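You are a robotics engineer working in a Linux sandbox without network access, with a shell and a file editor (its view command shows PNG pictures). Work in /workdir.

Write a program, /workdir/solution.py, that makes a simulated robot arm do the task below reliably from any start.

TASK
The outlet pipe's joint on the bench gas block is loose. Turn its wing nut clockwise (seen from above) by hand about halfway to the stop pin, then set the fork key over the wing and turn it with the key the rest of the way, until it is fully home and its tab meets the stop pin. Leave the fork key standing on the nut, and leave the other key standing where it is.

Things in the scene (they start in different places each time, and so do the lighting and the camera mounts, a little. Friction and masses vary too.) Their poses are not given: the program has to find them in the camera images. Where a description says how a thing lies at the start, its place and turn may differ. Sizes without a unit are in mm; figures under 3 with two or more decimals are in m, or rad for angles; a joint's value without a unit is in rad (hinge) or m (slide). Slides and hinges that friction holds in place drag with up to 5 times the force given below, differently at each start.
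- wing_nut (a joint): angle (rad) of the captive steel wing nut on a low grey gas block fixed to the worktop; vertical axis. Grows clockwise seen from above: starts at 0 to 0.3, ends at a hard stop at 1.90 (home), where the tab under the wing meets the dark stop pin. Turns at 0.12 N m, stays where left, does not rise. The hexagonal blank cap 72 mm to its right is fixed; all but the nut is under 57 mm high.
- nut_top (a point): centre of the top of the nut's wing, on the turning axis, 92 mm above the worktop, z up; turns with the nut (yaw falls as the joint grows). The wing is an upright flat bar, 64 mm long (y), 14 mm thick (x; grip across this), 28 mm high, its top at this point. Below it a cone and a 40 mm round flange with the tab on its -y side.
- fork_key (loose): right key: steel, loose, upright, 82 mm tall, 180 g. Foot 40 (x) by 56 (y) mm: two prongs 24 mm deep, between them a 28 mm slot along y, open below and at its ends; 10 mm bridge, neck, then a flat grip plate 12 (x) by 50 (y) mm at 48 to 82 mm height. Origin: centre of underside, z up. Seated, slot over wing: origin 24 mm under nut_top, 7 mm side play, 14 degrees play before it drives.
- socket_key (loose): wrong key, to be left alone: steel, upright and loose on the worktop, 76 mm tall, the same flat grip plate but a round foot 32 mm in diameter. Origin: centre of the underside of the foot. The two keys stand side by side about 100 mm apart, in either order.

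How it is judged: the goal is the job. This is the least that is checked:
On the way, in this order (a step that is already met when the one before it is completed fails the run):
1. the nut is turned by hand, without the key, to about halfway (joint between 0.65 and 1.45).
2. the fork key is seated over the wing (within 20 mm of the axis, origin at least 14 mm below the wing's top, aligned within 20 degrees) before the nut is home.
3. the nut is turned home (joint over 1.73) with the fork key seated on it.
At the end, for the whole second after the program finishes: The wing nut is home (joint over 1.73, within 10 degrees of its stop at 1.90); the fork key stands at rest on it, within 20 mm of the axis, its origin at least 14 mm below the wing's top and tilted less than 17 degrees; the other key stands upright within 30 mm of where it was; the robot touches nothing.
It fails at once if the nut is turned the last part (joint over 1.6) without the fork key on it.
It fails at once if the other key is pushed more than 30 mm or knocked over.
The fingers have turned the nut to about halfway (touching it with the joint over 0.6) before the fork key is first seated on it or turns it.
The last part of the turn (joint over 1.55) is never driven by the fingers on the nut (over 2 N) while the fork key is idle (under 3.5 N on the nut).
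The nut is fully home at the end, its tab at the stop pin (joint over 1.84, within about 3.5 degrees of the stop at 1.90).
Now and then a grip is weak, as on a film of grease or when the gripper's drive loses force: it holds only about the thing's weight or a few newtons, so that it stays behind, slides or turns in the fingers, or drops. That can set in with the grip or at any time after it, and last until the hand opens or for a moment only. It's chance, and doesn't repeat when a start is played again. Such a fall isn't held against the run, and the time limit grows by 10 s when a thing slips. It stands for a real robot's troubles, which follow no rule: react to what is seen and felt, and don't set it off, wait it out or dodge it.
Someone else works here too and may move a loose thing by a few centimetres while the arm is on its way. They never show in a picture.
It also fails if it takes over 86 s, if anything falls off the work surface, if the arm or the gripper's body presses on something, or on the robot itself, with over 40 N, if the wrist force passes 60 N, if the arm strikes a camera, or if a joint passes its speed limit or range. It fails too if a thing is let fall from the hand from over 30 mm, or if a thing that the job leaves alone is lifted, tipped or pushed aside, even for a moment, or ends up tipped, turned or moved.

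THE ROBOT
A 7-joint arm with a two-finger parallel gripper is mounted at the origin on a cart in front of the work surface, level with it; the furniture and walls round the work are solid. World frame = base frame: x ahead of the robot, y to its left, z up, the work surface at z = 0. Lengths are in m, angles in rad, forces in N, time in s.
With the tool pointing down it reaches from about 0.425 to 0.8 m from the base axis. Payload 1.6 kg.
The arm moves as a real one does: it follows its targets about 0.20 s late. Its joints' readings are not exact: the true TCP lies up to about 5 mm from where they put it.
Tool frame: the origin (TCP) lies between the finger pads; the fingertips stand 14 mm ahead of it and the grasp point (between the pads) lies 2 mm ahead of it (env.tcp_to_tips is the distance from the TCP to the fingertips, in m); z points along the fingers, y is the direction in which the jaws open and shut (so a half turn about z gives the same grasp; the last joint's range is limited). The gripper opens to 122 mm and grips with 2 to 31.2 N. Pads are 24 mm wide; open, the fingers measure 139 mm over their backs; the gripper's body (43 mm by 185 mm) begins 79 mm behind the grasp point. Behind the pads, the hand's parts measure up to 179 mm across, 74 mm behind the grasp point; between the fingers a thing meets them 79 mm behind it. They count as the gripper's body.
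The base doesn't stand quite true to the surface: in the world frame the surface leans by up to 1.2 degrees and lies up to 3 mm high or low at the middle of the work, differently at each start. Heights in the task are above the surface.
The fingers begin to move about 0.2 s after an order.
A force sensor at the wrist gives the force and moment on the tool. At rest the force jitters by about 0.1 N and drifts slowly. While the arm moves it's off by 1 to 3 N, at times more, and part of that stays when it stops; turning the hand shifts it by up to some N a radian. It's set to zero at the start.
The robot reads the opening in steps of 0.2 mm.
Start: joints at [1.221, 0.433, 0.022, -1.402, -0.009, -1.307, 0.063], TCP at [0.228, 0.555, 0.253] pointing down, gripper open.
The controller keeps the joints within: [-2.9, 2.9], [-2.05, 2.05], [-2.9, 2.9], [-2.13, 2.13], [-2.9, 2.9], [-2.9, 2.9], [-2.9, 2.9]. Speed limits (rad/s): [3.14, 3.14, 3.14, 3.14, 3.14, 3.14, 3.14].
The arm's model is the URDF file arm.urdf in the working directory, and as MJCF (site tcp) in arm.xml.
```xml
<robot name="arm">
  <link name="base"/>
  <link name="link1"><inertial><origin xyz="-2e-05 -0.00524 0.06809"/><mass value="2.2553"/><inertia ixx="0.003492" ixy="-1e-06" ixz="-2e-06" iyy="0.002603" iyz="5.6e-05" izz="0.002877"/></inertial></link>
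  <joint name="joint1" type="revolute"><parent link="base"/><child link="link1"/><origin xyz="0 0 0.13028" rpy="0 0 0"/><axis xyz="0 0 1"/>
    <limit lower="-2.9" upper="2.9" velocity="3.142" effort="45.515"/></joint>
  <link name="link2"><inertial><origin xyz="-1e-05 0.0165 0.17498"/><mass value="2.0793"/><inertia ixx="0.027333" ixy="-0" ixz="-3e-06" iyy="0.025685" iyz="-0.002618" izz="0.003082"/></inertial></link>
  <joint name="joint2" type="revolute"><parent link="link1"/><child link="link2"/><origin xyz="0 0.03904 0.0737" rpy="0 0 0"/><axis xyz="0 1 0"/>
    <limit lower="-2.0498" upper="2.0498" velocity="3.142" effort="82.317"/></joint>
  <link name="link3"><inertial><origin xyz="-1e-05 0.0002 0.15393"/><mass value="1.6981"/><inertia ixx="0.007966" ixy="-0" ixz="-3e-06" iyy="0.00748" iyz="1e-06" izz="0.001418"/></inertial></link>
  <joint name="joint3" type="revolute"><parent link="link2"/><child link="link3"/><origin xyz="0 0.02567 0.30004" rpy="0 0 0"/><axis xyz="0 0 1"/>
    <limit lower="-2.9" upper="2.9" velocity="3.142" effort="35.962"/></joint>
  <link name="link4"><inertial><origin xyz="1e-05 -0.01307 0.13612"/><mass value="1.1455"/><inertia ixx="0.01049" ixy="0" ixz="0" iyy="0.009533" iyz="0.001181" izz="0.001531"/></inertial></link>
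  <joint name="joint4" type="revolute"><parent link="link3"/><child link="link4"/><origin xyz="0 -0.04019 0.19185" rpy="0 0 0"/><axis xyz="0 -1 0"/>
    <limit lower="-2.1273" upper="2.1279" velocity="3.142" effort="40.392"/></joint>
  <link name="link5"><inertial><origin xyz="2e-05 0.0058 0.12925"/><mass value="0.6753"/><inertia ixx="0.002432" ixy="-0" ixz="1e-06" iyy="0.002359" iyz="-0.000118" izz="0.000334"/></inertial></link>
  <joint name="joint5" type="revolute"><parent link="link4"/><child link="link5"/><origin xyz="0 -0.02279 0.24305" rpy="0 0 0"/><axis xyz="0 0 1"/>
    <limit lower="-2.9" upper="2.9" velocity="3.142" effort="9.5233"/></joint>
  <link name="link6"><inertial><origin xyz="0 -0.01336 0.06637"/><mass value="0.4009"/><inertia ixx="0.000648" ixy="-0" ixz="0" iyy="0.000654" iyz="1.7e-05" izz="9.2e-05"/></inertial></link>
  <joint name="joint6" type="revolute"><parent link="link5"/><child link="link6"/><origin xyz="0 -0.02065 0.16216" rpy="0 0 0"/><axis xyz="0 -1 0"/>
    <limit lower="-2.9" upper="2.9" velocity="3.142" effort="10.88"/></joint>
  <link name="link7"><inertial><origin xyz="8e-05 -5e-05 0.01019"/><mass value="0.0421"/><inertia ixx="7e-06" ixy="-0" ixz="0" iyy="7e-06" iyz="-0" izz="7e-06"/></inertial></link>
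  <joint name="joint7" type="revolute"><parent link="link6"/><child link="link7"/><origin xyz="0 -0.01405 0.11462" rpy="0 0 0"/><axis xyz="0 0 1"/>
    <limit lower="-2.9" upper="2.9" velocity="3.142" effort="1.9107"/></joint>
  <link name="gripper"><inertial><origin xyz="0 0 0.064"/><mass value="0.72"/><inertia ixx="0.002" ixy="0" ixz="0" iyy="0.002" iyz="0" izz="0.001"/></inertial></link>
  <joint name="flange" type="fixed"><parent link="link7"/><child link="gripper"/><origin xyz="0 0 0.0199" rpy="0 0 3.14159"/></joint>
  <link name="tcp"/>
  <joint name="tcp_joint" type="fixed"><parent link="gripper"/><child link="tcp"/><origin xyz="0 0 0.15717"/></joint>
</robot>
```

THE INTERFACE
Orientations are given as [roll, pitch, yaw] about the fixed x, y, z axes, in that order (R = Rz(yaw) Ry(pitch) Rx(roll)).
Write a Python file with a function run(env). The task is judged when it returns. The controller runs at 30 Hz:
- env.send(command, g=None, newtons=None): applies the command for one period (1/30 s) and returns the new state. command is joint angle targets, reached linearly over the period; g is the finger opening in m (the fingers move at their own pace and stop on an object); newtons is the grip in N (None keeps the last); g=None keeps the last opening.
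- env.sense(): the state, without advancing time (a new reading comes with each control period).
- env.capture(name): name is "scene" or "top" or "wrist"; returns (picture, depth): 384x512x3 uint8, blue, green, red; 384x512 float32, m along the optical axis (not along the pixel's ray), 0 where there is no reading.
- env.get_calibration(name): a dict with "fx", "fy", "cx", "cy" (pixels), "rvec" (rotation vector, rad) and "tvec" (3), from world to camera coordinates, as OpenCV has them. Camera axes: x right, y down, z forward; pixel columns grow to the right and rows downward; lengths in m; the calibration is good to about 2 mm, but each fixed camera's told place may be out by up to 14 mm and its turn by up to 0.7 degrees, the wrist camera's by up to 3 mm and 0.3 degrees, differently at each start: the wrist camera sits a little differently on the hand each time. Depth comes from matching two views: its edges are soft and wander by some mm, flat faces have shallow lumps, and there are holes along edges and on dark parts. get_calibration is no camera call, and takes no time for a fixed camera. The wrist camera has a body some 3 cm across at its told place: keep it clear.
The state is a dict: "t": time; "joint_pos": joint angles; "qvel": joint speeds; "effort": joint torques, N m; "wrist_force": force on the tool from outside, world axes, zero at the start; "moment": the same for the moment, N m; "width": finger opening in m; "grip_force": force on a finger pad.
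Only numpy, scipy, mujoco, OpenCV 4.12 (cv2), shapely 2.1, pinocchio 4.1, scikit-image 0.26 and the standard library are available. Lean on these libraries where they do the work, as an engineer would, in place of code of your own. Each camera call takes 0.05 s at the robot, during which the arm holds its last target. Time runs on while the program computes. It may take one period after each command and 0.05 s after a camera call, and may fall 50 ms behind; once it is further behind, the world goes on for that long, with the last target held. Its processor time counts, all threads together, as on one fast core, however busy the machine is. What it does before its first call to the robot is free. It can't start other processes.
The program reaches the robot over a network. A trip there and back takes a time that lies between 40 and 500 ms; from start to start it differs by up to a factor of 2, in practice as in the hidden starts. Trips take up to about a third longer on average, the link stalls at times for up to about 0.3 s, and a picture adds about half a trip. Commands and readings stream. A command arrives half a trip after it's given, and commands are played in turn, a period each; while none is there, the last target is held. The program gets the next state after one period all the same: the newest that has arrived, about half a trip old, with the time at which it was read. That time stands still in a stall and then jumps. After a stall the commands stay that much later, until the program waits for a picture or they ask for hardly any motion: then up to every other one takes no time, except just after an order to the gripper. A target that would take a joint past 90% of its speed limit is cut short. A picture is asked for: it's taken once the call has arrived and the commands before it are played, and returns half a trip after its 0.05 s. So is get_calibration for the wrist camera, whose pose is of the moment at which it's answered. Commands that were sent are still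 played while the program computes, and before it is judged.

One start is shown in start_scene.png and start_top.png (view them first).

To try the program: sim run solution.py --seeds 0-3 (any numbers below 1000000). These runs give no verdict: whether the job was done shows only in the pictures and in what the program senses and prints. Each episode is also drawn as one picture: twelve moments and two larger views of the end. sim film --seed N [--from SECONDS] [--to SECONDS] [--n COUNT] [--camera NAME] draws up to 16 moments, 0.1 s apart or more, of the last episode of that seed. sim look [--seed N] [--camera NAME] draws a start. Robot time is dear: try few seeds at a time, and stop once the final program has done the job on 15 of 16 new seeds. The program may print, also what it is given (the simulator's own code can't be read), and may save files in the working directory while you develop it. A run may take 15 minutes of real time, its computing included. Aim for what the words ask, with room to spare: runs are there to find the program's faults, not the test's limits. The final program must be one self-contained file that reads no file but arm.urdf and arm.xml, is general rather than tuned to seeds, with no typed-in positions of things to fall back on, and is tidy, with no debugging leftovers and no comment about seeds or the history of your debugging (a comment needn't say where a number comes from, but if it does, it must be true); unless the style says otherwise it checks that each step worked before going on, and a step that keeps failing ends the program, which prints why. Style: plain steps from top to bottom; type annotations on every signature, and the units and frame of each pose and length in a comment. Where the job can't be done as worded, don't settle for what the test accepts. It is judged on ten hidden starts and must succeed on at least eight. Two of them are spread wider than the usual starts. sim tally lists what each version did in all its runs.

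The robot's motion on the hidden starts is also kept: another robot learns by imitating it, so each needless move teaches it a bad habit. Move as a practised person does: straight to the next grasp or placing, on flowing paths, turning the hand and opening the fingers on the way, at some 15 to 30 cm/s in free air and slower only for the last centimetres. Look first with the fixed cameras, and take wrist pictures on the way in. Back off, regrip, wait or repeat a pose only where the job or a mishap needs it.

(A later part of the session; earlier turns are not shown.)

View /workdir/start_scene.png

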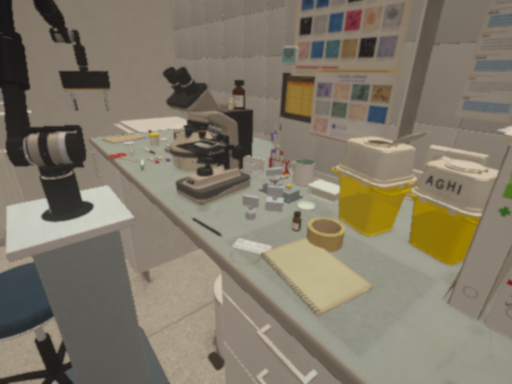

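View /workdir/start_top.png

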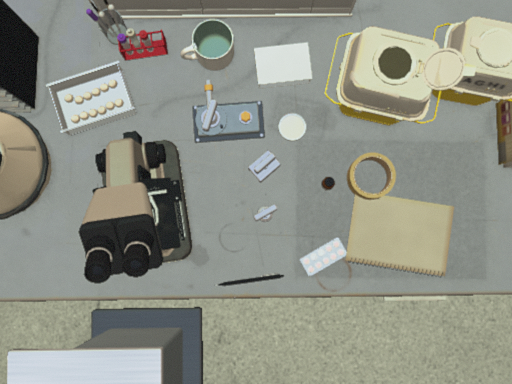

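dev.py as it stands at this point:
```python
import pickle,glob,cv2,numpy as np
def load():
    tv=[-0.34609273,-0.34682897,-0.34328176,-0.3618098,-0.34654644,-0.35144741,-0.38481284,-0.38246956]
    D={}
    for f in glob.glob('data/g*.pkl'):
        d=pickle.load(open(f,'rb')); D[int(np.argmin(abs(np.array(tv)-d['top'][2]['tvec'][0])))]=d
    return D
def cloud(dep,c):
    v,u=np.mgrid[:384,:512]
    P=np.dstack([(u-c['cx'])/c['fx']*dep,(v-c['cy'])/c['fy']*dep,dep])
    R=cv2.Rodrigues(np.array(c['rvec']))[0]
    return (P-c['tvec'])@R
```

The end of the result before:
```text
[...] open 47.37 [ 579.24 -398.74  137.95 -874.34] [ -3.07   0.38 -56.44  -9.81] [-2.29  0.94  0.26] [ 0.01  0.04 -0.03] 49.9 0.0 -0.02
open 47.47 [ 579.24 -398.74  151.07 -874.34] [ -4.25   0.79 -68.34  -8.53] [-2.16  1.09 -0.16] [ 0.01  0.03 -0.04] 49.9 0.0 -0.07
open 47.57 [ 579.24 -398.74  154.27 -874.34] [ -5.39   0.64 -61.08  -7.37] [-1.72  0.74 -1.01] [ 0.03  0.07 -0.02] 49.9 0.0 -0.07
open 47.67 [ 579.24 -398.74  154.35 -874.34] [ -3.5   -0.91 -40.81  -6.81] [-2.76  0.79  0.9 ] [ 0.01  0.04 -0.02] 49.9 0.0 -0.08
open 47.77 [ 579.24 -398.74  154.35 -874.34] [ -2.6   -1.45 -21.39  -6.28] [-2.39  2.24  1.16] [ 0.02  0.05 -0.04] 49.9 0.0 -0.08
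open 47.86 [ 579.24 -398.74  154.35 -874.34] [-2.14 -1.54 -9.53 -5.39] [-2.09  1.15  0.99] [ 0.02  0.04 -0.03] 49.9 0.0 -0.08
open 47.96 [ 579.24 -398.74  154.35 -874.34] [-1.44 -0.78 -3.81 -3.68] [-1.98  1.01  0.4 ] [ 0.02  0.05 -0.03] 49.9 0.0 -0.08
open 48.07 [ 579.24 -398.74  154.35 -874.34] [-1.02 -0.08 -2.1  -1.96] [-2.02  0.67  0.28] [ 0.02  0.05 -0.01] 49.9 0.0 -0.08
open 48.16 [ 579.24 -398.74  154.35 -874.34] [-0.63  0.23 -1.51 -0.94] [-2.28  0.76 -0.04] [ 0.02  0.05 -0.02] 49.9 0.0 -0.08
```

```bash
cd /workdir; cat > solution.py <<'E'
"""Turn the gas block's wing nut halfway by hand, then home with the fork key.

Units are m, rad, N and s. Unless a comment says otherwise, positions are in the world (base)
frame and heights are above the worktop. A pose is [x, y, z, yaw] of the TCP with the fingers
pointing down; yaw is the heading of the tool's x axis, along the pads and towards the camera.
"""
import itertools
from dataclasses import dataclass, replace
from typing import Any, Callable

import cv2
import mujoco
import numpy as np
from scipy import ndimage
from scipy.interpolate import BPoly
from scipy.spatial.transform import Rotation

# The parts (m; joint angles in rad, clockwise from above).
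WING_TOP, WING_LENGTH, WING_THICKNESS = 0.092, 0.064, 0.014
KEY_TOP, PLATE_LENGTH, PLATE_THICKNESS = 0.082, 0.050, 0.012
SLOT_DEPTH = 0.024
SEATED_KEY_TOP = WING_TOP - SLOT_DEPTH + KEY_TOP
CAP_DISTANCE = 0.072
HALFWAY, HOME, KEY_PLAY = 0.97, 1.90, 0.24

# The hand (m, N).
PAD_HALF_WIDTH = 0.012
OPENING = 0.046
GRIP = 31.0
WING_GRIP_DEPTH = 0.009     # TCP below the top of the wing
KEY_GRIP_DEPTH = 0.015      # TCP below the top of the key
LOOK_HEIGHT = 0.055         # TCP above a bar's top for a wrist picture
LOOK_SETBACK = 0.022        # TCP short of the bar, so that the fingers don't hide it
HOVER = 0.025               # carried key's foot above the wing before it is lowered
BUMP_FORCE = 25.0

# Spheres [x, y, z, radius] round the hand and round a carried key's foot (m, tool frame).
HAND_SPHERES = np.array(
    [[0, y, z, 0.016] for y in (-0.026, 0.026) for z in (0, -0.04)]
    + [[0, y, z, 0.026] for y in np.linspace(-0.07, 0.07, 5) for z in (-0.095, -0.135)]
    + [[0.08, 0.009, -0.137, 0.025], [0, 0, -0.2, 0.04], [0, 0, -0.29, 0.065]])
KEY_SPHERES = np.array([[x, 0, 0.048, 0.026] for x in (-0.012, 0.012)])

RATE = 30                   # commands per s
FREE_SPEED = 0.27           # m/s
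TURN_SPEED = 1.0            # rad/s
METRES_PER_RAD = 0.15       # weight of the hand's turn in a path's length
TRIES = 4
UP = np.array([0.0, 0.0, 1.0, 0.0])     # pose step of 1 m upwards

State = dict[str, Any]


class JobFailed(Exception):
    """The job can't go on."""


class Mishap(Exception):
    """A step went wrong in a way that looking and gripping again can mend."""


def heading(yaw: float) -> np.ndarray:
    """Level unit vector [x, y] at this yaw."""
    return np.array([np.cos(yaw), np.sin(yaw)])


def nearest_yaw(yaw: float, reference: float) -> float:
    """The yaw, give or take half turns, that is closest to the reference."""
    return reference + (yaw - reference + np.pi / 2) % np.pi - np.pi / 2


def transform(frame: np.ndarray, points: np.ndarray) -> np.ndarray:
    """Apply a 4x4 rigid transform to points (..., 3)."""
    return points @ frame[:3, :3].T + frame[:3, 3]


# ---------------------------------------------------------------- seeing

@dataclass
class Bar:
    """An upright flat bar: the nut's wing or a key's grip plate."""
    top: np.ndarray         # centre of its top face (m, world)
    yaw: float              # heading of its long side (rad, world)
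    flank: float = 0.0      # height of what lies right beside it (m)
    surround: float = 0.0   # height of what lies 3 to 5 cm to its sides (m)


@dataclass
class View:
    """A depth picture, pixel by pixel."""
    points: np.ndarray      # rows x columns x 3 (m, world)
    height: np.ndarray      # above the worktop (m), NaN where the hand hides the scene


def camera_frame(calibration: dict[str, Any]) -> np.ndarray:
    """4x4 transform from camera to world."""
    to_camera = np.eye(4)
    to_camera[:3, :3] = Rotation.from_rotvec(np.ravel(calibration["rvec"])).as_matrix()
    to_camera[:3, 3] = np.ravel(calibration["tvec"])
    return np.linalg.inv(to_camera)


def back_project(depth: np.ndarray, calibration: dict[str, Any]) -> np.ndarray:
    """Each pixel's point (m, camera frame); a hole takes the nearest reading's depth."""
    nearest = ndimage.distance_transform_edt(depth <= 0, return_distances=False, return_indices=True)
    depth = depth[tuple(nearest)]
    rows, columns = np.indices(depth.shape)
    return np.dstack([(columns - calibration["cx"]) / calibration["fx"] * depth,
                      (rows - calibration["cy"]) / calibration["fy"] * depth, depth])


def level(points: np.ndarray) -> View:
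    """Fit the worktop's plane to a picture's points (m, world) and measure heights from it."""
    low = points[::4, ::4].reshape(-1, 3)
    low = low[(np.abs(low[:, 2]) < 0.04) & (low[:, 0] > 0.2)]
    if len(low) < 200:
        raise JobFailed("the worktop is not in view")
    design = np.c_[low[:, :2], np.ones(len(low))]
    plane = np.array([0.0, 0.0, np.median(low[:, 2])])
    for tolerance in (0.015, 0.008, 0.005, 0.004, 0.003):
        inside = np.abs(low[:, 2] - design @ plane) < tolerance
        plane = np.linalg.lstsq(design[inside], low[inside, 2], rcond=None)[0]
    return View(points, points[..., 2] - points[..., :2] @ plane[:2] - plane[2])


def outline(xy: np.ndarray) -> tuple[np.ndarray, float, float, float]:
    """Centre (m), yaw (rad), length and thickness (m) of the rectangle that the points fill."""
    cells = np.unique(np.round(xy, 3), axis=0)
    variance, axes = np.linalg.eigh(np.cov(cells.T))
    thickness, length = np.sqrt(12 * np.abs(variance))
    return cells.mean(axis=0), float(np.arctan2(axes[1, 1], axes[0, 1])), length, thickness


def percentile(values: np.ndarray, rank: float) -> float:
    """Percentile of the values that are numbers, 0 if there are none."""
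    values = values[np.isfinite(values)]
    return float(np.percentile(values, rank)) if len(values) else 0.0


def find_bars(view: View, height: float, length: float, blur: float) -> list[Bar]:
    """Bars of this height and length (m); blur (m) is how far the depth may round off a top."""
    bars = []
    labels, _ = ndimage.label(view.height > height - 0.022)
    for label, box in enumerate(ndimage.find_objects(labels), start=1):
        blob = labels[box] == label
        if blob.sum() < 30:
            continue
        top = percentile(view.height[box][blob], 90)
        if not height - blur - 0.002 < top < height + 0.008:
            continue
        face = view.points[box][blob & (view.height[box] > top - blur)]
        if len(face) < 20:
            continue
        centre, yaw, seen_length, thickness = outline(face[:, :2])
        if not (length - 0.008 - blur < seen_length < length + 0.008 and thickness < 0.022):
            continue
        offset = view.points[..., :2] - centre
        along, across = np.abs(offset @ heading(yaw)), np.abs(offset @ heading(yaw + np.pi / 2))
        flank = view.height[(along > 0.012) & (along < 0.025) & (across > 0.012) & (across < 0.019)]
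        surround = view.height[(along < 0.02) & (across > 0.03) & (across < 0.05)]
        bars.append(Bar(np.r_[centre, percentile(face[:, 2], 75)], yaw,
                        percentile(flank, 50), percentile(surround, 75)))
    return bars


def closest(bars: list[Bar], place: np.ndarray, within: float) -> Bar | None:
    """The bar nearest to a place (m, world), if one is within this level distance (m)."""
    distances = [np.linalg.norm(bar.top[:2] - place[:2]) for bar in bars]
    return bars[int(np.argmin(distances))] if bars and min(distances) < within else None


def find_wings(view: View, blur: float) -> list[Bar]:
    """Bars of the wing's size that have the flange beside them and the block round them."""
    return [bar for bar in find_bars(view, WING_TOP, WING_LENGTH, blur)
            if bar.flank > 0.028 and 0.018 < bar.surround < 0.05]


def find_forks(view: View, blur: float) -> list[Bar]:
    """Grip plates on the worktop that have the fork's square foot beside them."""
    return [bar for bar in find_bars(view, KEY_TOP, PLATE_LENGTH, blur)
            if 0.016 < bar.flank < 0.04 and (bar.surround < 0.018 or blur < 0.01)]


def find_zero_yaw(view: View, wing: Bar) -> float:
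    """The wing's yaw (rad, world) at joint 0, where it stands square to the line to the cap."""
    offset = view.points[..., :2] - wing.top[:2]
    sides = [np.linalg.norm(offset - CAP_DISTANCE * heading(wing.yaw + 0.15 + side), axis=2) < 0.028
             for side in (-np.pi / 2, np.pi / 2)]
    side = max(sides, key=lambda mask: percentile(view.height[mask], 50))
    cap = side & (view.height > percentile(view.height[side], 97) - 0.003)
    centre = outline(offset[cap])[0] if cap.sum() > 50 else np.zeros(2)
    if abs(np.linalg.norm(centre) - CAP_DISTANCE) > 0.006:
        raise JobFailed("the blank cap is not beside the nut")
    return nearest_yaw(np.arctan2(centre[1], centre[0]) + np.pi / 2, wing.yaw)


# ---------------------------------------------------------------- planning

class Clutter:
    """Distance to the things on the bench, each taken as solid down to the worktop."""
    CELL = 0.01                             # m
    CORNER = np.array([0.1, -0.75, 0.0])    # of the grid (m, world)
    SHAPE = (75, 105, 62)

    def __init__(self, view: View, leave_out: np.ndarray) -> None:
        """Map the view, without the key that stands at leave_out (m, world)."""
        xy, height = view.points[..., :2].reshape(-1, 2), view.height.ravel()
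        cells = np.round((xy - self.CORNER[:2]) / self.CELL).astype(int)
        is_key = (np.linalg.norm(xy - leave_out[:2], axis=1) < 0.04) & (height < KEY_TOP + 0.01)
        use = np.all((cells >= 0) & (cells < self.SHAPE[:2]), axis=1) & (height > 0.02) & ~is_key
        tops = np.full(self.SHAPE[:2], -1.0)
        np.maximum.at(tops, tuple(cells[use].T), height[use])
        free = np.arange(self.SHAPE[2]) * self.CELL > tops[..., None] + self.CELL / 2
        self.distance = ndimage.distance_transform_edt(free, sampling=self.CELL)
        self.shift = np.zeros(3)    # from the top camera's idea of a place to the arm's (m)

    def clearance(self, poses: np.ndarray, spheres: np.ndarray) -> np.ndarray:
        """The gap (m) between the clutter and the spheres (tool frame) at each pose."""
        cos, sin = np.cos(poses[..., 3:]), np.sin(poses[..., 3:])
        x, y, z, radius = spheres.T
        offsets = np.stack([cos * x + sin * y, sin * x - cos * y, -z + 0 * cos], axis=-1)
        cells = (poses[..., None, :3] + offsets - self.shift - self.CORNER) / self.CELL
        distance = ndimage.map_coordinates(self.distance, np.moveaxis(cells, -1, 0), order=1, mode="nearest")
        return (distance - radius).min(axis=-1)


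def curve(controls: list[np.ndarray] | np.ndarray, count: int = 100) -> np.ndarray:
    """Poses along the Bezier curve with these control poses."""
    return BPoly(np.asarray(controls)[:, None], [0, 1])(np.linspace(0, 1, count))


def plan_arc(clutter: Clutter, start: np.ndarray, goal: np.ndarray, rise: float,
             spheres: np.ndarray, margin: float) -> np.ndarray:
    """A short path that first rises straight up (m) and keeps the margin (m) where it can."""
    clear = start + rise * UP
    span = np.linalg.norm((goal - clear)[:3])
    arches = span * np.array([0.0, 0.15, 0.3, 0.45, 0.6])
    options = np.array([[clear, clear + early * (goal - clear) + first * UP,
                         clear + late * (goal - clear) + second * UP, goal]
                        for early, late, first, second in itertools.product(
                            (0.0,) if rise else (0.0, 0.3), (0.7, 1.0), arches + rise, arches)])
    paths = curve(options.swapaxes(0, 1), 30)
    steps = np.linalg.norm(np.diff(paths[..., :3], axis=0), axis=-1)
    crowding = np.maximum(0.0, 1 - clutter.clearance(paths[1:], spheres) / margin)
    best = np.argmin((steps * (1 + 15 * crowding ** 2)).sum(axis=0))
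    return np.vstack([start, curve(options[best])])


def pace(path: np.ndarray, speed: float, end_speed: float, end_length: float) -> np.ndarray:
    """One pose per period along a path, easing in and out, slower over its end (m/s, m)."""
    steps = np.linalg.norm(np.diff(path, axis=0) * [1, 1, 1, METRES_PER_RAD], axis=1)
    along = np.r_[0.0, np.cumsum(steps)]
    marks = [0.0]
    while marks[-1] < along[-1]:
        to_slow_part = max(0.0, along[-1] - end_length - marks[-1])
        marks.append(marks[-1] + min(speed, np.sqrt(end_speed ** 2 + 0.8 * to_slow_part)) / RATE)
    poses = np.stack([np.interp(marks, along, column) for column in path.T], axis=1)
    window = np.hanning(13)
    padded = np.pad(poses, ((5, 6), (0, 0)), mode="edge")
    return ndimage.convolve1d(padded, window / window.sum(), axis=0, mode="nearest")


# ---------------------------------------------------------------- the robot

class Robot:
    """The arm, its hand and its wrist camera."""

    def __init__(self, env: Any) -> None:
        self.env = env
        self.model = mujoco.MjModel.from_xml_path("arm.xml")
        self.data = mujoco.MjData(self.model)
        self.lens = env.get_calibration("wrist")
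        self.state: State = env.sense()
        self.joints = np.array(self.state["joint_pos"])     # last ordered (rad)
        self.pose = self.measured_pose()                    # last ordered
        self.mount = np.linalg.inv(self.tool_frame(self.joints)) @ camera_frame(self.lens)  # camera to tool
        self.opening = float(self.state["width"])           # last ordered (m)
        self.held: float | None = None                      # thickness of the bar in the fingers (m)

    def tool_frame(self, joints: np.ndarray) -> np.ndarray:
        """4x4 transform from tool to world at these joint angles."""
        self.data.qpos[:] = joints
        mujoco.mj_kinematics(self.model, self.data)
        frame = np.eye(4)
        frame[:3, :3], frame[:3, 3] = self.data.site_xmat[0].reshape(3, 3), self.data.site_xpos[0]
        return frame

    def measured_pose(self) -> np.ndarray:
        """The pose at the newest joint reading, its yaw within half a turn of the arm's heading."""
        frame = self.tool_frame(self.state["joint_pos"])
        arm = self.state["joint_pos"][0]
        yaw = arm + (np.arctan2(frame[1, 0], frame[0, 0]) - arm + np.pi) % (2 * np.pi) - np.pi
        return np.r_[frame[:3, 3], yaw]

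    def solve(self, pose: np.ndarray) -> np.ndarray:
        """Joint angles for a pose close to the last one; joint 3 stays, which keeps the elbow up."""
        joints, moving = self.joints.copy(), [0, 1, 3, 4, 5, 6]
        attitude = Rotation.from_euler("xyz", [np.pi, 0, pose[3]]).as_matrix()
        jacobian = np.zeros((6, 7))
        for _ in range(3):
            frame = self.tool_frame(joints)
            mujoco.mj_comPos(self.model, self.data)
            mujoco.mj_jacSite(self.model, self.data, jacobian[:3], jacobian[3:], 0)
            error = np.r_[pose[:3] - frame[:3, 3], Rotation.from_matrix(attitude @ frame[:3, :3].T).as_rotvec()]
            joints[moving] += np.linalg.solve(jacobian[:, moving], error)
        if np.any(np.abs(joints) > self.model.jnt_range[:, 1] - 0.02) or np.abs(joints - self.joints).max() > 0.1:
            raise JobFailed(f"the pose {np.round(pose, 3)} is out of the arm's reach")
        return joints

    def step(self, pose: np.ndarray) -> None:
        """Order a pose for one period."""
        self.joints, self.pose = self.solve(pose), pose.copy()
        self.state = self.env.send(self.joints, self.opening, GRIP)

    def hold(self, seconds: float) -> None:
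        """Keep the pose."""
        for _ in range(round(seconds * RATE)):
            self.step(self.pose)

    def check_grip(self) -> None:
        """Raise a Mishap if the held bar has left the fingers or is prying them apart."""
        if self.held is None:
            return
        if self.state["width"] < self.held - 0.004:
            raise Mishap("the part slipped out of the fingers")
        if self.state["width"] > self.held + 0.005:
            raise Mishap("the part turned in the fingers")

    def move(self, path: np.ndarray, speed: float = FREE_SPEED, end_speed: float = 0.1,
             end_length: float = 0.0, force_limit: float = BUMP_FORCE) -> None:
        """Follow a path (speeds in m/s, length in m), stopping at a bump (N) or a lost grip."""
        rest = np.array(self.state["wrist_force"])
        for pose in pace(path, speed, end_speed, end_length):
            stride = pose - self.pose
            self.step(pose)
            if np.linalg.norm(self.state["wrist_force"] - rest) > force_limit:
                for back in np.linspace(self.pose, self.measured_pose() - 3 * stride, 5):
                    self.step(back)
                raise Mishap("the hand bumped into something")
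            try:
                self.check_grip()
            except Mishap:
                for share in np.linspace(0.85, 0.0, 6):
                    self.step(self.pose + share * stride)
                raise

    def twist(self, yaw: float, slow_angle: float = 0.0,
              until: Callable[[float, float], bool] | None = None) -> list[float]:
        """Turn the held bar clockwise to a yaw, giving way to side forces, and return the torques.

        The last slow_angle (rad) is crept. until(yaw, torque) gets each reading and may end the turn.
        """
        rest_force, rest_torque = np.array(self.state["wrist_force"]), self.state["moment"][2]
        path = np.array([self.pose, np.r_[self.pose[:3], yaw]])
        poses = pace(path, TURN_SPEED * METRES_PER_RAD, (0.08 if slow_angle else 0.4) * METRES_PER_RAD,
                     slow_angle * METRES_PER_RAD)
        torques = []
        for ordered_yaw in np.r_[poses[:, 3], np.full(6, yaw)]:
            force = self.state["wrist_force"] - rest_force
            give = 3e-4 * (force - np.clip(force, -4.0, 4.0)) / RATE    # m per period
            self.step(np.r_[self.pose[:3] + give, ordered_yaw])
            torques.append(self.state["moment"][2] - rest_torque)
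            if until and until(self.measured_pose()[3], torques[-1]):
                break
            self.check_grip()
        return torques

    def grip(self, thickness: float) -> None:
        """Close the fingers on a bar of this thickness (m) and check that they have it."""
        self.opening = 0.0
        for _ in range(2 * RATE):
            self.step(self.pose)
            if self.state["grip_force"] > 0.7 * GRIP and abs(self.state["width"] - thickness) < 0.002:
                self.held = thickness
                return
            if self.state["width"] < thickness - 0.004:
                break
        raise Mishap(f"poor grip ({self.state['width'] * 1000:.1f} mm, {self.state['grip_force']:.0f} N)")

    def release(self) -> None:
        """Open the fingers, and give them the head start they need before the arm moves."""
        self.held, self.opening = None, OPENING
        self.hold(0.13)

    def shoot(self) -> np.ndarray:
        """Let the arm catch up and take a wrist picture's points (m, tool frame)."""
        self.hold(0.23)
        depth = self.env.capture("wrist")[1]
        self.state = self.env.sense()
        return transform(self.mount, back_project(depth, self.lens))

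    def trim_mount(self, points: np.ndarray) -> np.ndarray:
        """Correct the camera's place by the open pads in a picture; return its corrected points."""
        x, y, z = np.moveaxis(points, -1, 0)
        at_pads = (z > -0.03) & (z < 0.005) & (np.abs(x) < 0.03) & (np.abs(y) < self.state["width"] / 2 + 0.02)
        left, right = at_pads & (y > 0), at_pads & (y < 0)
        error = np.array([percentile(x[at_pads], 90) - PAD_HALF_WIDTH,
                          (percentile(y[left], 5) + percentile(y[right], 95)) / 2, 0.0])
        if np.linalg.norm(error) > 0.006:
            raise JobFailed("the wrist camera does not see the fingers where they should be")
        self.mount[:3, 3] -= error
        return points - error

    def view(self, points: np.ndarray) -> View:
        """The scene in the picture just taken (points in m, tool frame), without the hand."""
        view = level(transform(self.tool_frame(self.state["joint_pos"]), points))
        hand = cv2.dilate((points[..., 2] < 0.022).astype(np.uint8), np.ones((7, 7), np.uint8))
        view.height[hand > 0] = np.nan
        return view


# ---------------------------------------------------------------- the job's steps

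TOP_BLUR, WRIST_BLUR = 0.018, 0.007     # how far each camera's depth rounds off a thin top (m)


@dataclass
class Nut:
    """What is known of the wing nut."""
    wing: Bar
    zero_yaw: float         # the wing's yaw at joint 0 (rad, world)
    drag: float = 0.0       # torque that turns it (N m)

    def joint(self, yaw: float) -> float:
        """The joint angle (rad) at which the wing has this yaw."""
        return self.zero_yaw - yaw


def go_above(robot: Robot, clutter: Clutter, bar: Bar, rise: float, margin: float = 0.025) -> None:
    """Go to the pose from which the wrist camera sees a bar, first rising straight up (m)."""
    goal = np.r_[bar.top[:2] - LOOK_SETBACK * heading(bar.yaw), bar.top[2] + LOOK_HEIGHT, bar.yaw]
    robot.opening = OPENING
    robot.move(plan_arc(clutter, robot.pose, goal, rise, HAND_SPHERES, margin))


def take_hold(robot: Robot, bar: Bar, depth: float, thickness: float) -> None:
    """Swoop down over a bar until the TCP is this deep (m) under its top, and grip it."""
    goal = np.r_[bar.top, bar.yaw] - depth * UP
    drop = robot.pose[2] - goal[2]
    robot.move(curve([robot.pose, goal + 0.85 * drop * UP, goal + 0.6 * drop * UP, goal]),
               speed=0.15, end_speed=0.05, end_length=0.025, force_limit=12.0)
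    robot.grip(thickness)


def survey(env: Any) -> tuple[Bar, Bar, Clutter]:
    """Find the wing, the fork key's plate and the clutter with the top camera."""
    calibration = env.get_calibration("top")
    for _ in range(TRIES):
        view = level(transform(camera_frame(calibration), back_project(env.capture("top")[1], calibration)))
        wings, forks = ([bar for bar in find(view, TOP_BLUR) if 0.38 < np.hypot(*bar.top[:2]) < 0.8]
                        for find in (find_wings, find_forks))
        if wings and forks:
            wing = max(wings, key=lambda bar: bar.flank)
            fork = max(forks, key=lambda bar: bar.flank)
            wing.top[2], fork.top[2] = WING_TOP, KEY_TOP
            # Of the two ways to hold the wing, take the one that leaves the wrist room to turn.
            wing.yaw = nearest_yaw(wing.yaw, np.arctan2(wing.top[1], wing.top[0]) + 0.6)
            return wing, fork, Clutter(view, fork.top)
    raise JobFailed("the top camera does not show both the wing nut and the fork key")


def see_wing(view: View, expected: Bar) -> Bar:
    """The wing in a wrist view."""
    wing = closest(find_wings(view, WRIST_BLUR), expected.top, 0.06)
    if wing is None:
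        raise JobFailed("the wrist camera does not show the wing")
    return replace(wing, yaw=nearest_yaw(wing.yaw, expected.yaw))


def approach_nut(robot: Robot, clutter: Clutter, rough_wing: Bar) -> Nut:
    """Fly to the nut, measure it from close by, and line the top camera's map up with it."""
    go_above(robot, clutter, rough_wing, rise=0.0, margin=0.07)
    view = robot.view(robot.trim_mount(robot.shoot()))
    wing = see_wing(view, rough_wing)
    clutter.shift = wing.top - rough_wing.top
    return Nut(wing, find_zero_yaw(view, wing))


def turn_by_hand(robot: Robot, clutter: Clutter, nut: Nut) -> None:
    """Grip the wing and turn it halfway. Ends with the fingers open."""
    for _ in range(TRIES):
        try:
            take_hold(robot, nut.wing, WING_GRIP_DEPTH, WING_THICKNESS)
            nut.drag = max(nut.drag, float(np.percentile(robot.twist(nut.zero_yaw - HALFWAY), 80)))
            robot.hold(0.1)
            if robot.state["width"] > WING_THICKNESS + 0.0015:
                raise Mishap("the wing lags behind the fingers")
            nut.wing.yaw = nut.zero_yaw - HALFWAY
            robot.release()
            return
        except Mishap as mishap:
            print(f"Turning by hand: {mishap}; looking again.")
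        robot.release()
        go_above(robot, clutter, replace(nut.wing, yaw=robot.pose[3]), rise=0.03)
        nut.wing = see_wing(robot.view(robot.shoot()), replace(nut.wing, yaw=robot.pose[3]))
        if nut.joint(nut.wing.yaw) > HALFWAY - 0.12:
            return
    raise JobFailed("the fingers could not turn the nut halfway")


def see_seated_key(view: View, nut: Nut) -> Bar | None:
    """The fork key's plate, if the key stands on the nut."""
    return closest(find_bars(view, SEATED_KEY_TOP, PLATE_LENGTH, WRIST_BLUR), nut.wing.top, 0.015)


def approach_key(robot: Robot, clutter: Clutter, nut: Nut, expected: Bar) -> tuple[Bar, bool]:
    """Go to where the fork key should be; return its plate and whether it stands on the nut."""
    expected = replace(expected, yaw=nearest_yaw(expected.yaw, nut.wing.yaw))
    for extra_height, rise in ((0.0, 0.03), (0.09, 0.0)):
        go_above(robot, clutter, replace(expected, top=expected.top + [0, 0, extra_height]), rise)
        view = robot.view(robot.shoot())
        seated = see_seated_key(view, nut)
        plate = seated or closest(find_forks(view, WRIST_BLUR), expected.top, 0.2)
        if plate:
            return replace(plate, yaw=nearest_yaw(plate.yaw, robot.pose[3])), seated is not None
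    raise JobFailed("the fork key is not standing anywhere in view")


def see_held_key(points: np.ndarray) -> np.ndarray:
    """Centre of the held plate's top (m, tool frame), from a picture's points (tool frame)."""
    x, y, z = np.moveaxis(points, -1, 0)
    plate = points[(np.abs(y) < 0.003) & (np.abs(x) < 0.05) & (z > -0.04) & (z < 0.016)]
    top = percentile(plate[:, 2], 25)
    face = plate[np.abs(plate[:, 2] - top) < 0.004]
    if len(face) < 100:
        raise Mishap("the key is not upright in the fingers")
    return np.array([np.mean(np.percentile(face[:, 0], [2, 98])), 0.0, top])


def seat_key(robot: Robot, clutter: Clutter, nut: Nut) -> None:
    """Carry the gripped key to the nut and lower its slot over the wing."""
    key_top = np.r_[nut.wing.top, nut.wing.yaw] + (KEY_TOP - SLOT_DEPTH) * UP   # when seated
    hover = key_top + (SLOT_DEPTH + HOVER - KEY_GRIP_DEPTH) * UP
    robot.move(plan_arc(clutter, robot.pose, hover, 0.035, np.vstack([HAND_SPHERES, KEY_SPHERES]), 0.025))
    along, _, down = see_held_key(robot.shoot())
    goal = key_top + np.r_[-along * heading(nut.wing.yaw), down + 0.001, 0.0]
    drop = robot.pose[2] - goal[2]
    robot.move(curve([robot.pose, goal + 0.9 * drop * UP, goal + 0.7 * drop * UP, goal]),
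               speed=0.1, end_speed=0.03, end_length=SLOT_DEPTH + 0.004, force_limit=10.0)
    robot.hold(0.2)


def turn_home(robot: Robot, nut: Nut) -> None:
    """Turn the seated key until the stop is felt where it should be, and let go."""
    home_yaw = nut.zero_yaw - HOME - KEY_PLAY      # of the key, with the tab at the pin
    stop_torque = nut.drag + 0.15
    torque = robot.twist(home_yaw - 0.15, slow_angle=0.2,
                         until=lambda yaw, torque: torque > stop_torque and yaw < home_yaw + 0.15)[-1]
    stop_yaw = robot.measured_pose()[3]
    for pose in np.linspace(robot.pose, np.r_[robot.pose[:3], stop_yaw], 5):
        robot.step(pose)
    if torque <= stop_torque:
        raise Mishap("the stop was not felt")
    print(f"Stop felt at joint {nut.joint(stop_yaw) - KEY_PLAY:.2f} with {torque:.2f} N m.")
    robot.release()


def turn_with_key(robot: Robot, clutter: Clutter, nut: Nut, plate: Bar) -> None:
    """Fetch the fork key, seat it, turn the nut home, and check that the key is left standing."""
    for _ in range(TRIES):
        plate, seated = approach_key(robot, clutter, nut, plate)
        try:
            take_hold(robot, plate, KEY_GRIP_DEPTH, PLATE_THICKNESS)
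            if not seated:
                seat_key(robot, clutter, nut)
            turn_home(robot, nut)
            robot.move(np.array([robot.pose, robot.pose + (KEY_GRIP_DEPTH + LOOK_HEIGHT) * UP]))
            if see_seated_key(robot.view(robot.shoot()), nut) is None:
                raise Mishap("the key is not standing on the nut")
            return
        except Mishap as mishap:
            print(f"Turning with the key: {mishap}; looking again.")
        robot.release()
    raise JobFailed("the key could not turn the nut home")


def run(env: Any) -> None:
    """Do the job, or print why it could not be done."""
    try:
        robot = Robot(env)
        rough_wing, rough_plate, clutter = survey(env)
        nut = approach_nut(robot, clutter, rough_wing)
        turn_by_hand(robot, clutter, nut)
        turn_with_key(robot, clutter, nut, replace(rough_plate, top=rough_plate.top + clutter.shift))
        print("Done: the nut is home and the fork key stands on it.")
    except (JobFailed, Mishap) as failure:
        print(f"Stopped: {failure}.")
E
cat > off1.py <<'E'
from dev import load
import solution as S, numpy as np, time, pickle, glob
np.set_printoptions(precision=3,suppress=True,linewidth=170)
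class E:
    def __init__(s,d): s.d=d
    def get_calibration(s,n): return s.d[n][2]
    def capture(s,n): return s.d[n][:2]
    def sense(s): return s.d['s']
for k,d in sorted(load().items()):
    e=E(d);r=S.Robot(e);t=time.time();w,f,c=S.survey(e);t1=time.time()
    goal=np.r_[w.top[:2]-.022*S.heading(w.yaw),w.top[2]+.055,w.yaw]
    p=S.plan_arc(c,r.pose,goal,0,S.HAND_SPHERES,.07);t2=time.time()
    P=S.pace(p,.27,.1,0);links=[]
    def linkclear():
        r.tool_frame(r.joints);X=r.data.xpos
        pts=np.vstack([np.linspace(X[i],X[i+1],8) for i in (3,4,5,6)])
        return c.clearance(np.c_[pts,np.zeros(len(pts))],np.zeros((1,4))).min()
    vm=0
    for x in P:
        q=r.solve(x);vm=max(vm,abs(q-r.joints).max()*30);r.joints=q;links.append(linkclear())
    low=np.r_[w.top,w.yaw]-.009*S.UP
    for x in np.linspace(goal,low,20): r.joints=r.solve(x)
    ln=linkclear()
    fy=S.nearest_yaw(f.yaw,w.yaw-.8);fp=np.r_[f.top,fy]-.015*S.UP
    for x in np.linspace(low,fp,60): r.joints=r.solve(x)
    H=S.HAND_SPHERES[4:]
    print(k,w.top,f.top,f'{t1-t:.2f} {t2-t1:.2f} T={len(P)/30:.1f} apex {P[:,2].max():.2f} v {vm:.2f} clr {c.clearance(P,H).min():.3f} links {min(links):.3f} {ln:.3f} {linkclear():.3f} nut',c.clearance(np.linspace(low,low-[0,0,0,.9],9),H).min().round(3),'key',c.clearance(fp,H).round(3))
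for f in glob.glob('data/e[12]*'):
    d=pickle.load(open(f,'rb'))
    class E2:
        get_calibration=lambda s,n:d['wc']
        sense=lambda s:d['s0']
    for p in d['pics'][:8]:
        r=S.Robot(E2());(im,dep),b=(p[1],p[4]) if len(p)>3 else p[:2]
        r.state=b;m=r.mount.copy();t=time.time();v=r.view(r.trim_mount(S.transform(r.mount,S.back_project(dep,r.lens))))
        W=S.find_wings(v,.007);F=S.find_forks(v,.007)
        try: z=[S.find_zero_yaw(v,w)-w.yaw for w in W]
        except Exception as e: z=e
        print(f[5:15],(r.mount-m)[:3,3]*1e3,[(w.top,round(w.flank,3),round(w.surround,3)) for w in W],np.array(z),[(w.top,round(w.flank,3)) for w in F],round(time.time()-t,2))
E
python off1.py
```

```text
0 [ 0.569 -0.404  0.092] [ 0.458 -0.384  0.082] 0.17 0.01 T=5.2 apex 0.47 v 0.67 clr 0.088 links 0.127 0.101 0.094 nut 0.039 key 0.053
1 [ 0.571 -0.376  0.092] [ 0.417 -0.424  0.082] 0.16 0.01 T=5.1 apex 0.48 v 0.67 clr 0.086 links 0.133 0.101 0.133 nut 0.041 key 0.092
2 [ 0.554 -0.359  0.092] [ 0.422 -0.323  0.082] 0.14 0.01 T=5.0 apex 0.46 v 0.65 clr 0.105 links 0.121 0.098 0.061 nut 0.052 key 0.008
3 [ 0.576 -0.324  0.092] [ 0.466 -0.489  0.082] 0.14 0.01 T=4.9 apex 0.45 v 0.64 clr 0.078 links 0.127 0.105 0.114 nut 0.058 key 0.067
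4 [ 0.604 -0.292  0.092] [ 0.756 -0.225  0.082] 0.16 0.01 T=4.7 apex 0.39 v 0.60 clr 0.093 links 0.133 0.112 0.062 nut 0.054 key 0.026
5 [ 0.576 -0.344  0.092] [ 0.47  -0.348  0.082] 0.16 0.01 T=5.0 apex 0.46 v 0.65 clr 0.096 links 0.123 0.098 0.076 nut 0.062 key 0.064
6 [ 0.616 -0.265  0.092] [ 0.462 -0.318  0.082] 0.16 0.01 T=4.6 apex 0.39 v 0.59 clr 0.065 links 0.135 0.111 0.063 nut 0.052 key 0.002
7 [ 0.573 -0.286  0.092] [ 0.409 -0.398  0.082] 0.12 0.01 T=4.7 apex 0.42 v 0.62 clr 0.051 links 0.128 0.103 0.099 nut 0.048 key 0.113
e1_0.34683 [-0.137  1.966  0.   ] [(array([ 0.581, -0.395,  0.088]), 0.038, 0.032)] [0.32] [] 0.1
e1_0.34683 [-0.152  1.965  0.   ] [(array([ 0.579, -0.398,  0.092]), 0.038, 0.032)] [0.343] [] 0.11
e1_0.34683 [-0.137  1.987  0.   ] [(array([ 0.578, -0.399,  0.094]), 0.038, 0.032)] [0.335] [(array([ 0.423, -0.439,  0.084]), 0.024)] 0.08
e1_0.34683 [-0.102  2.034  0.   ] [(array([ 0.573, -0.403,  0.096]), 0.038, 0.032)] [0.365] [(array([ 0.419, -0.445,  0.087]), 0.033)] 0.09
e1_0.34683 [-0.062  2.013  0.   ] [(array([ 0.576, -0.399,  0.091]), 0.038, 0.032)] [0.345] [(array([ 0.423, -0.444,  0.082]), 0.033)] 0.09
e2_0.34683 [-0.13   2.016  0.   ] [(array([ 0.579, -0.398,  0.093]), 0.038, 0.032)] [0.347] [] 0.1
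e2_0.34683 [-0.032  1.985  0.   ] [(array([ 0.579, -0.399,  0.094]), 0.038, 0.032)] [0.321] [] 0.08
e2_0.34683 [-0.07   2.111  0.   ] [(array([ 0.58 , -0.398,  0.094]), 0.038, 0.032)] [0.324] [] 0.1
e2_0.34683 [-0.12   1.929  0.   ] [(array([ 0.58 , -0.399,  0.093]), 0.038, 0.032)] [0.332] [] 0.09
e2_0.34683 [-0.046  2.063  0.   ] [(array([ 0.579, -0.4  ,  0.094]), 0.039, 0.032)] [0.322] [] 0.09
e2_0.34683 [-0.104  2.052  0.   ] [(array([ 0.58 , -0.399,  0.094]), 0.038, 0.032)] [0.32] [] 0.1
e2_0.34683 [-0.05   2.094  0.   ] [(array([ 0.58 , -0.397,  0.093]), 0.038, 0.032)] [0.341] [] 0.08
e2_0.34683 [-0.036  2.042  0.   ] [(array([ 0.58 , -0.398,  0.093]), 0.038, 0.032)] [0.322] [] 0.09
e1_0.34328 [ 0.803 -0.425  0.   ] [(array([ 0.545, -0.364,  0.088]), 0.038, 0.032)] [0.318] [] 0.09
e1_0.34328 [ 0.926 -0.399  0.   ] [(array([ 0.545, -0.366,  0.093]), 0.038, 0.032)] [0.313] [] 0.07
e1_0.34328 [ 0.862 -0.398  0.   ] [(array([ 0.546, -0.368,  0.094]), 0.038, 0.032)] [0.274] [(array([ 0.427, -0.331,  0.082]), 0.03)] 0.08
e1_0.34328 [ 0.945 -0.39   0.   ] [(array([ 0.538, -0.359,  0.097]), 0.038, 0.032)] [0.416] [(array([ 0.424, -0.335,  0.084]), 0.033)] 0.09
e1_0.34328 [ 0.933 -0.375  0.   ] [] [] [(array([ 0.426, -0.336,  0.079]), 0.033)] 0.06
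```

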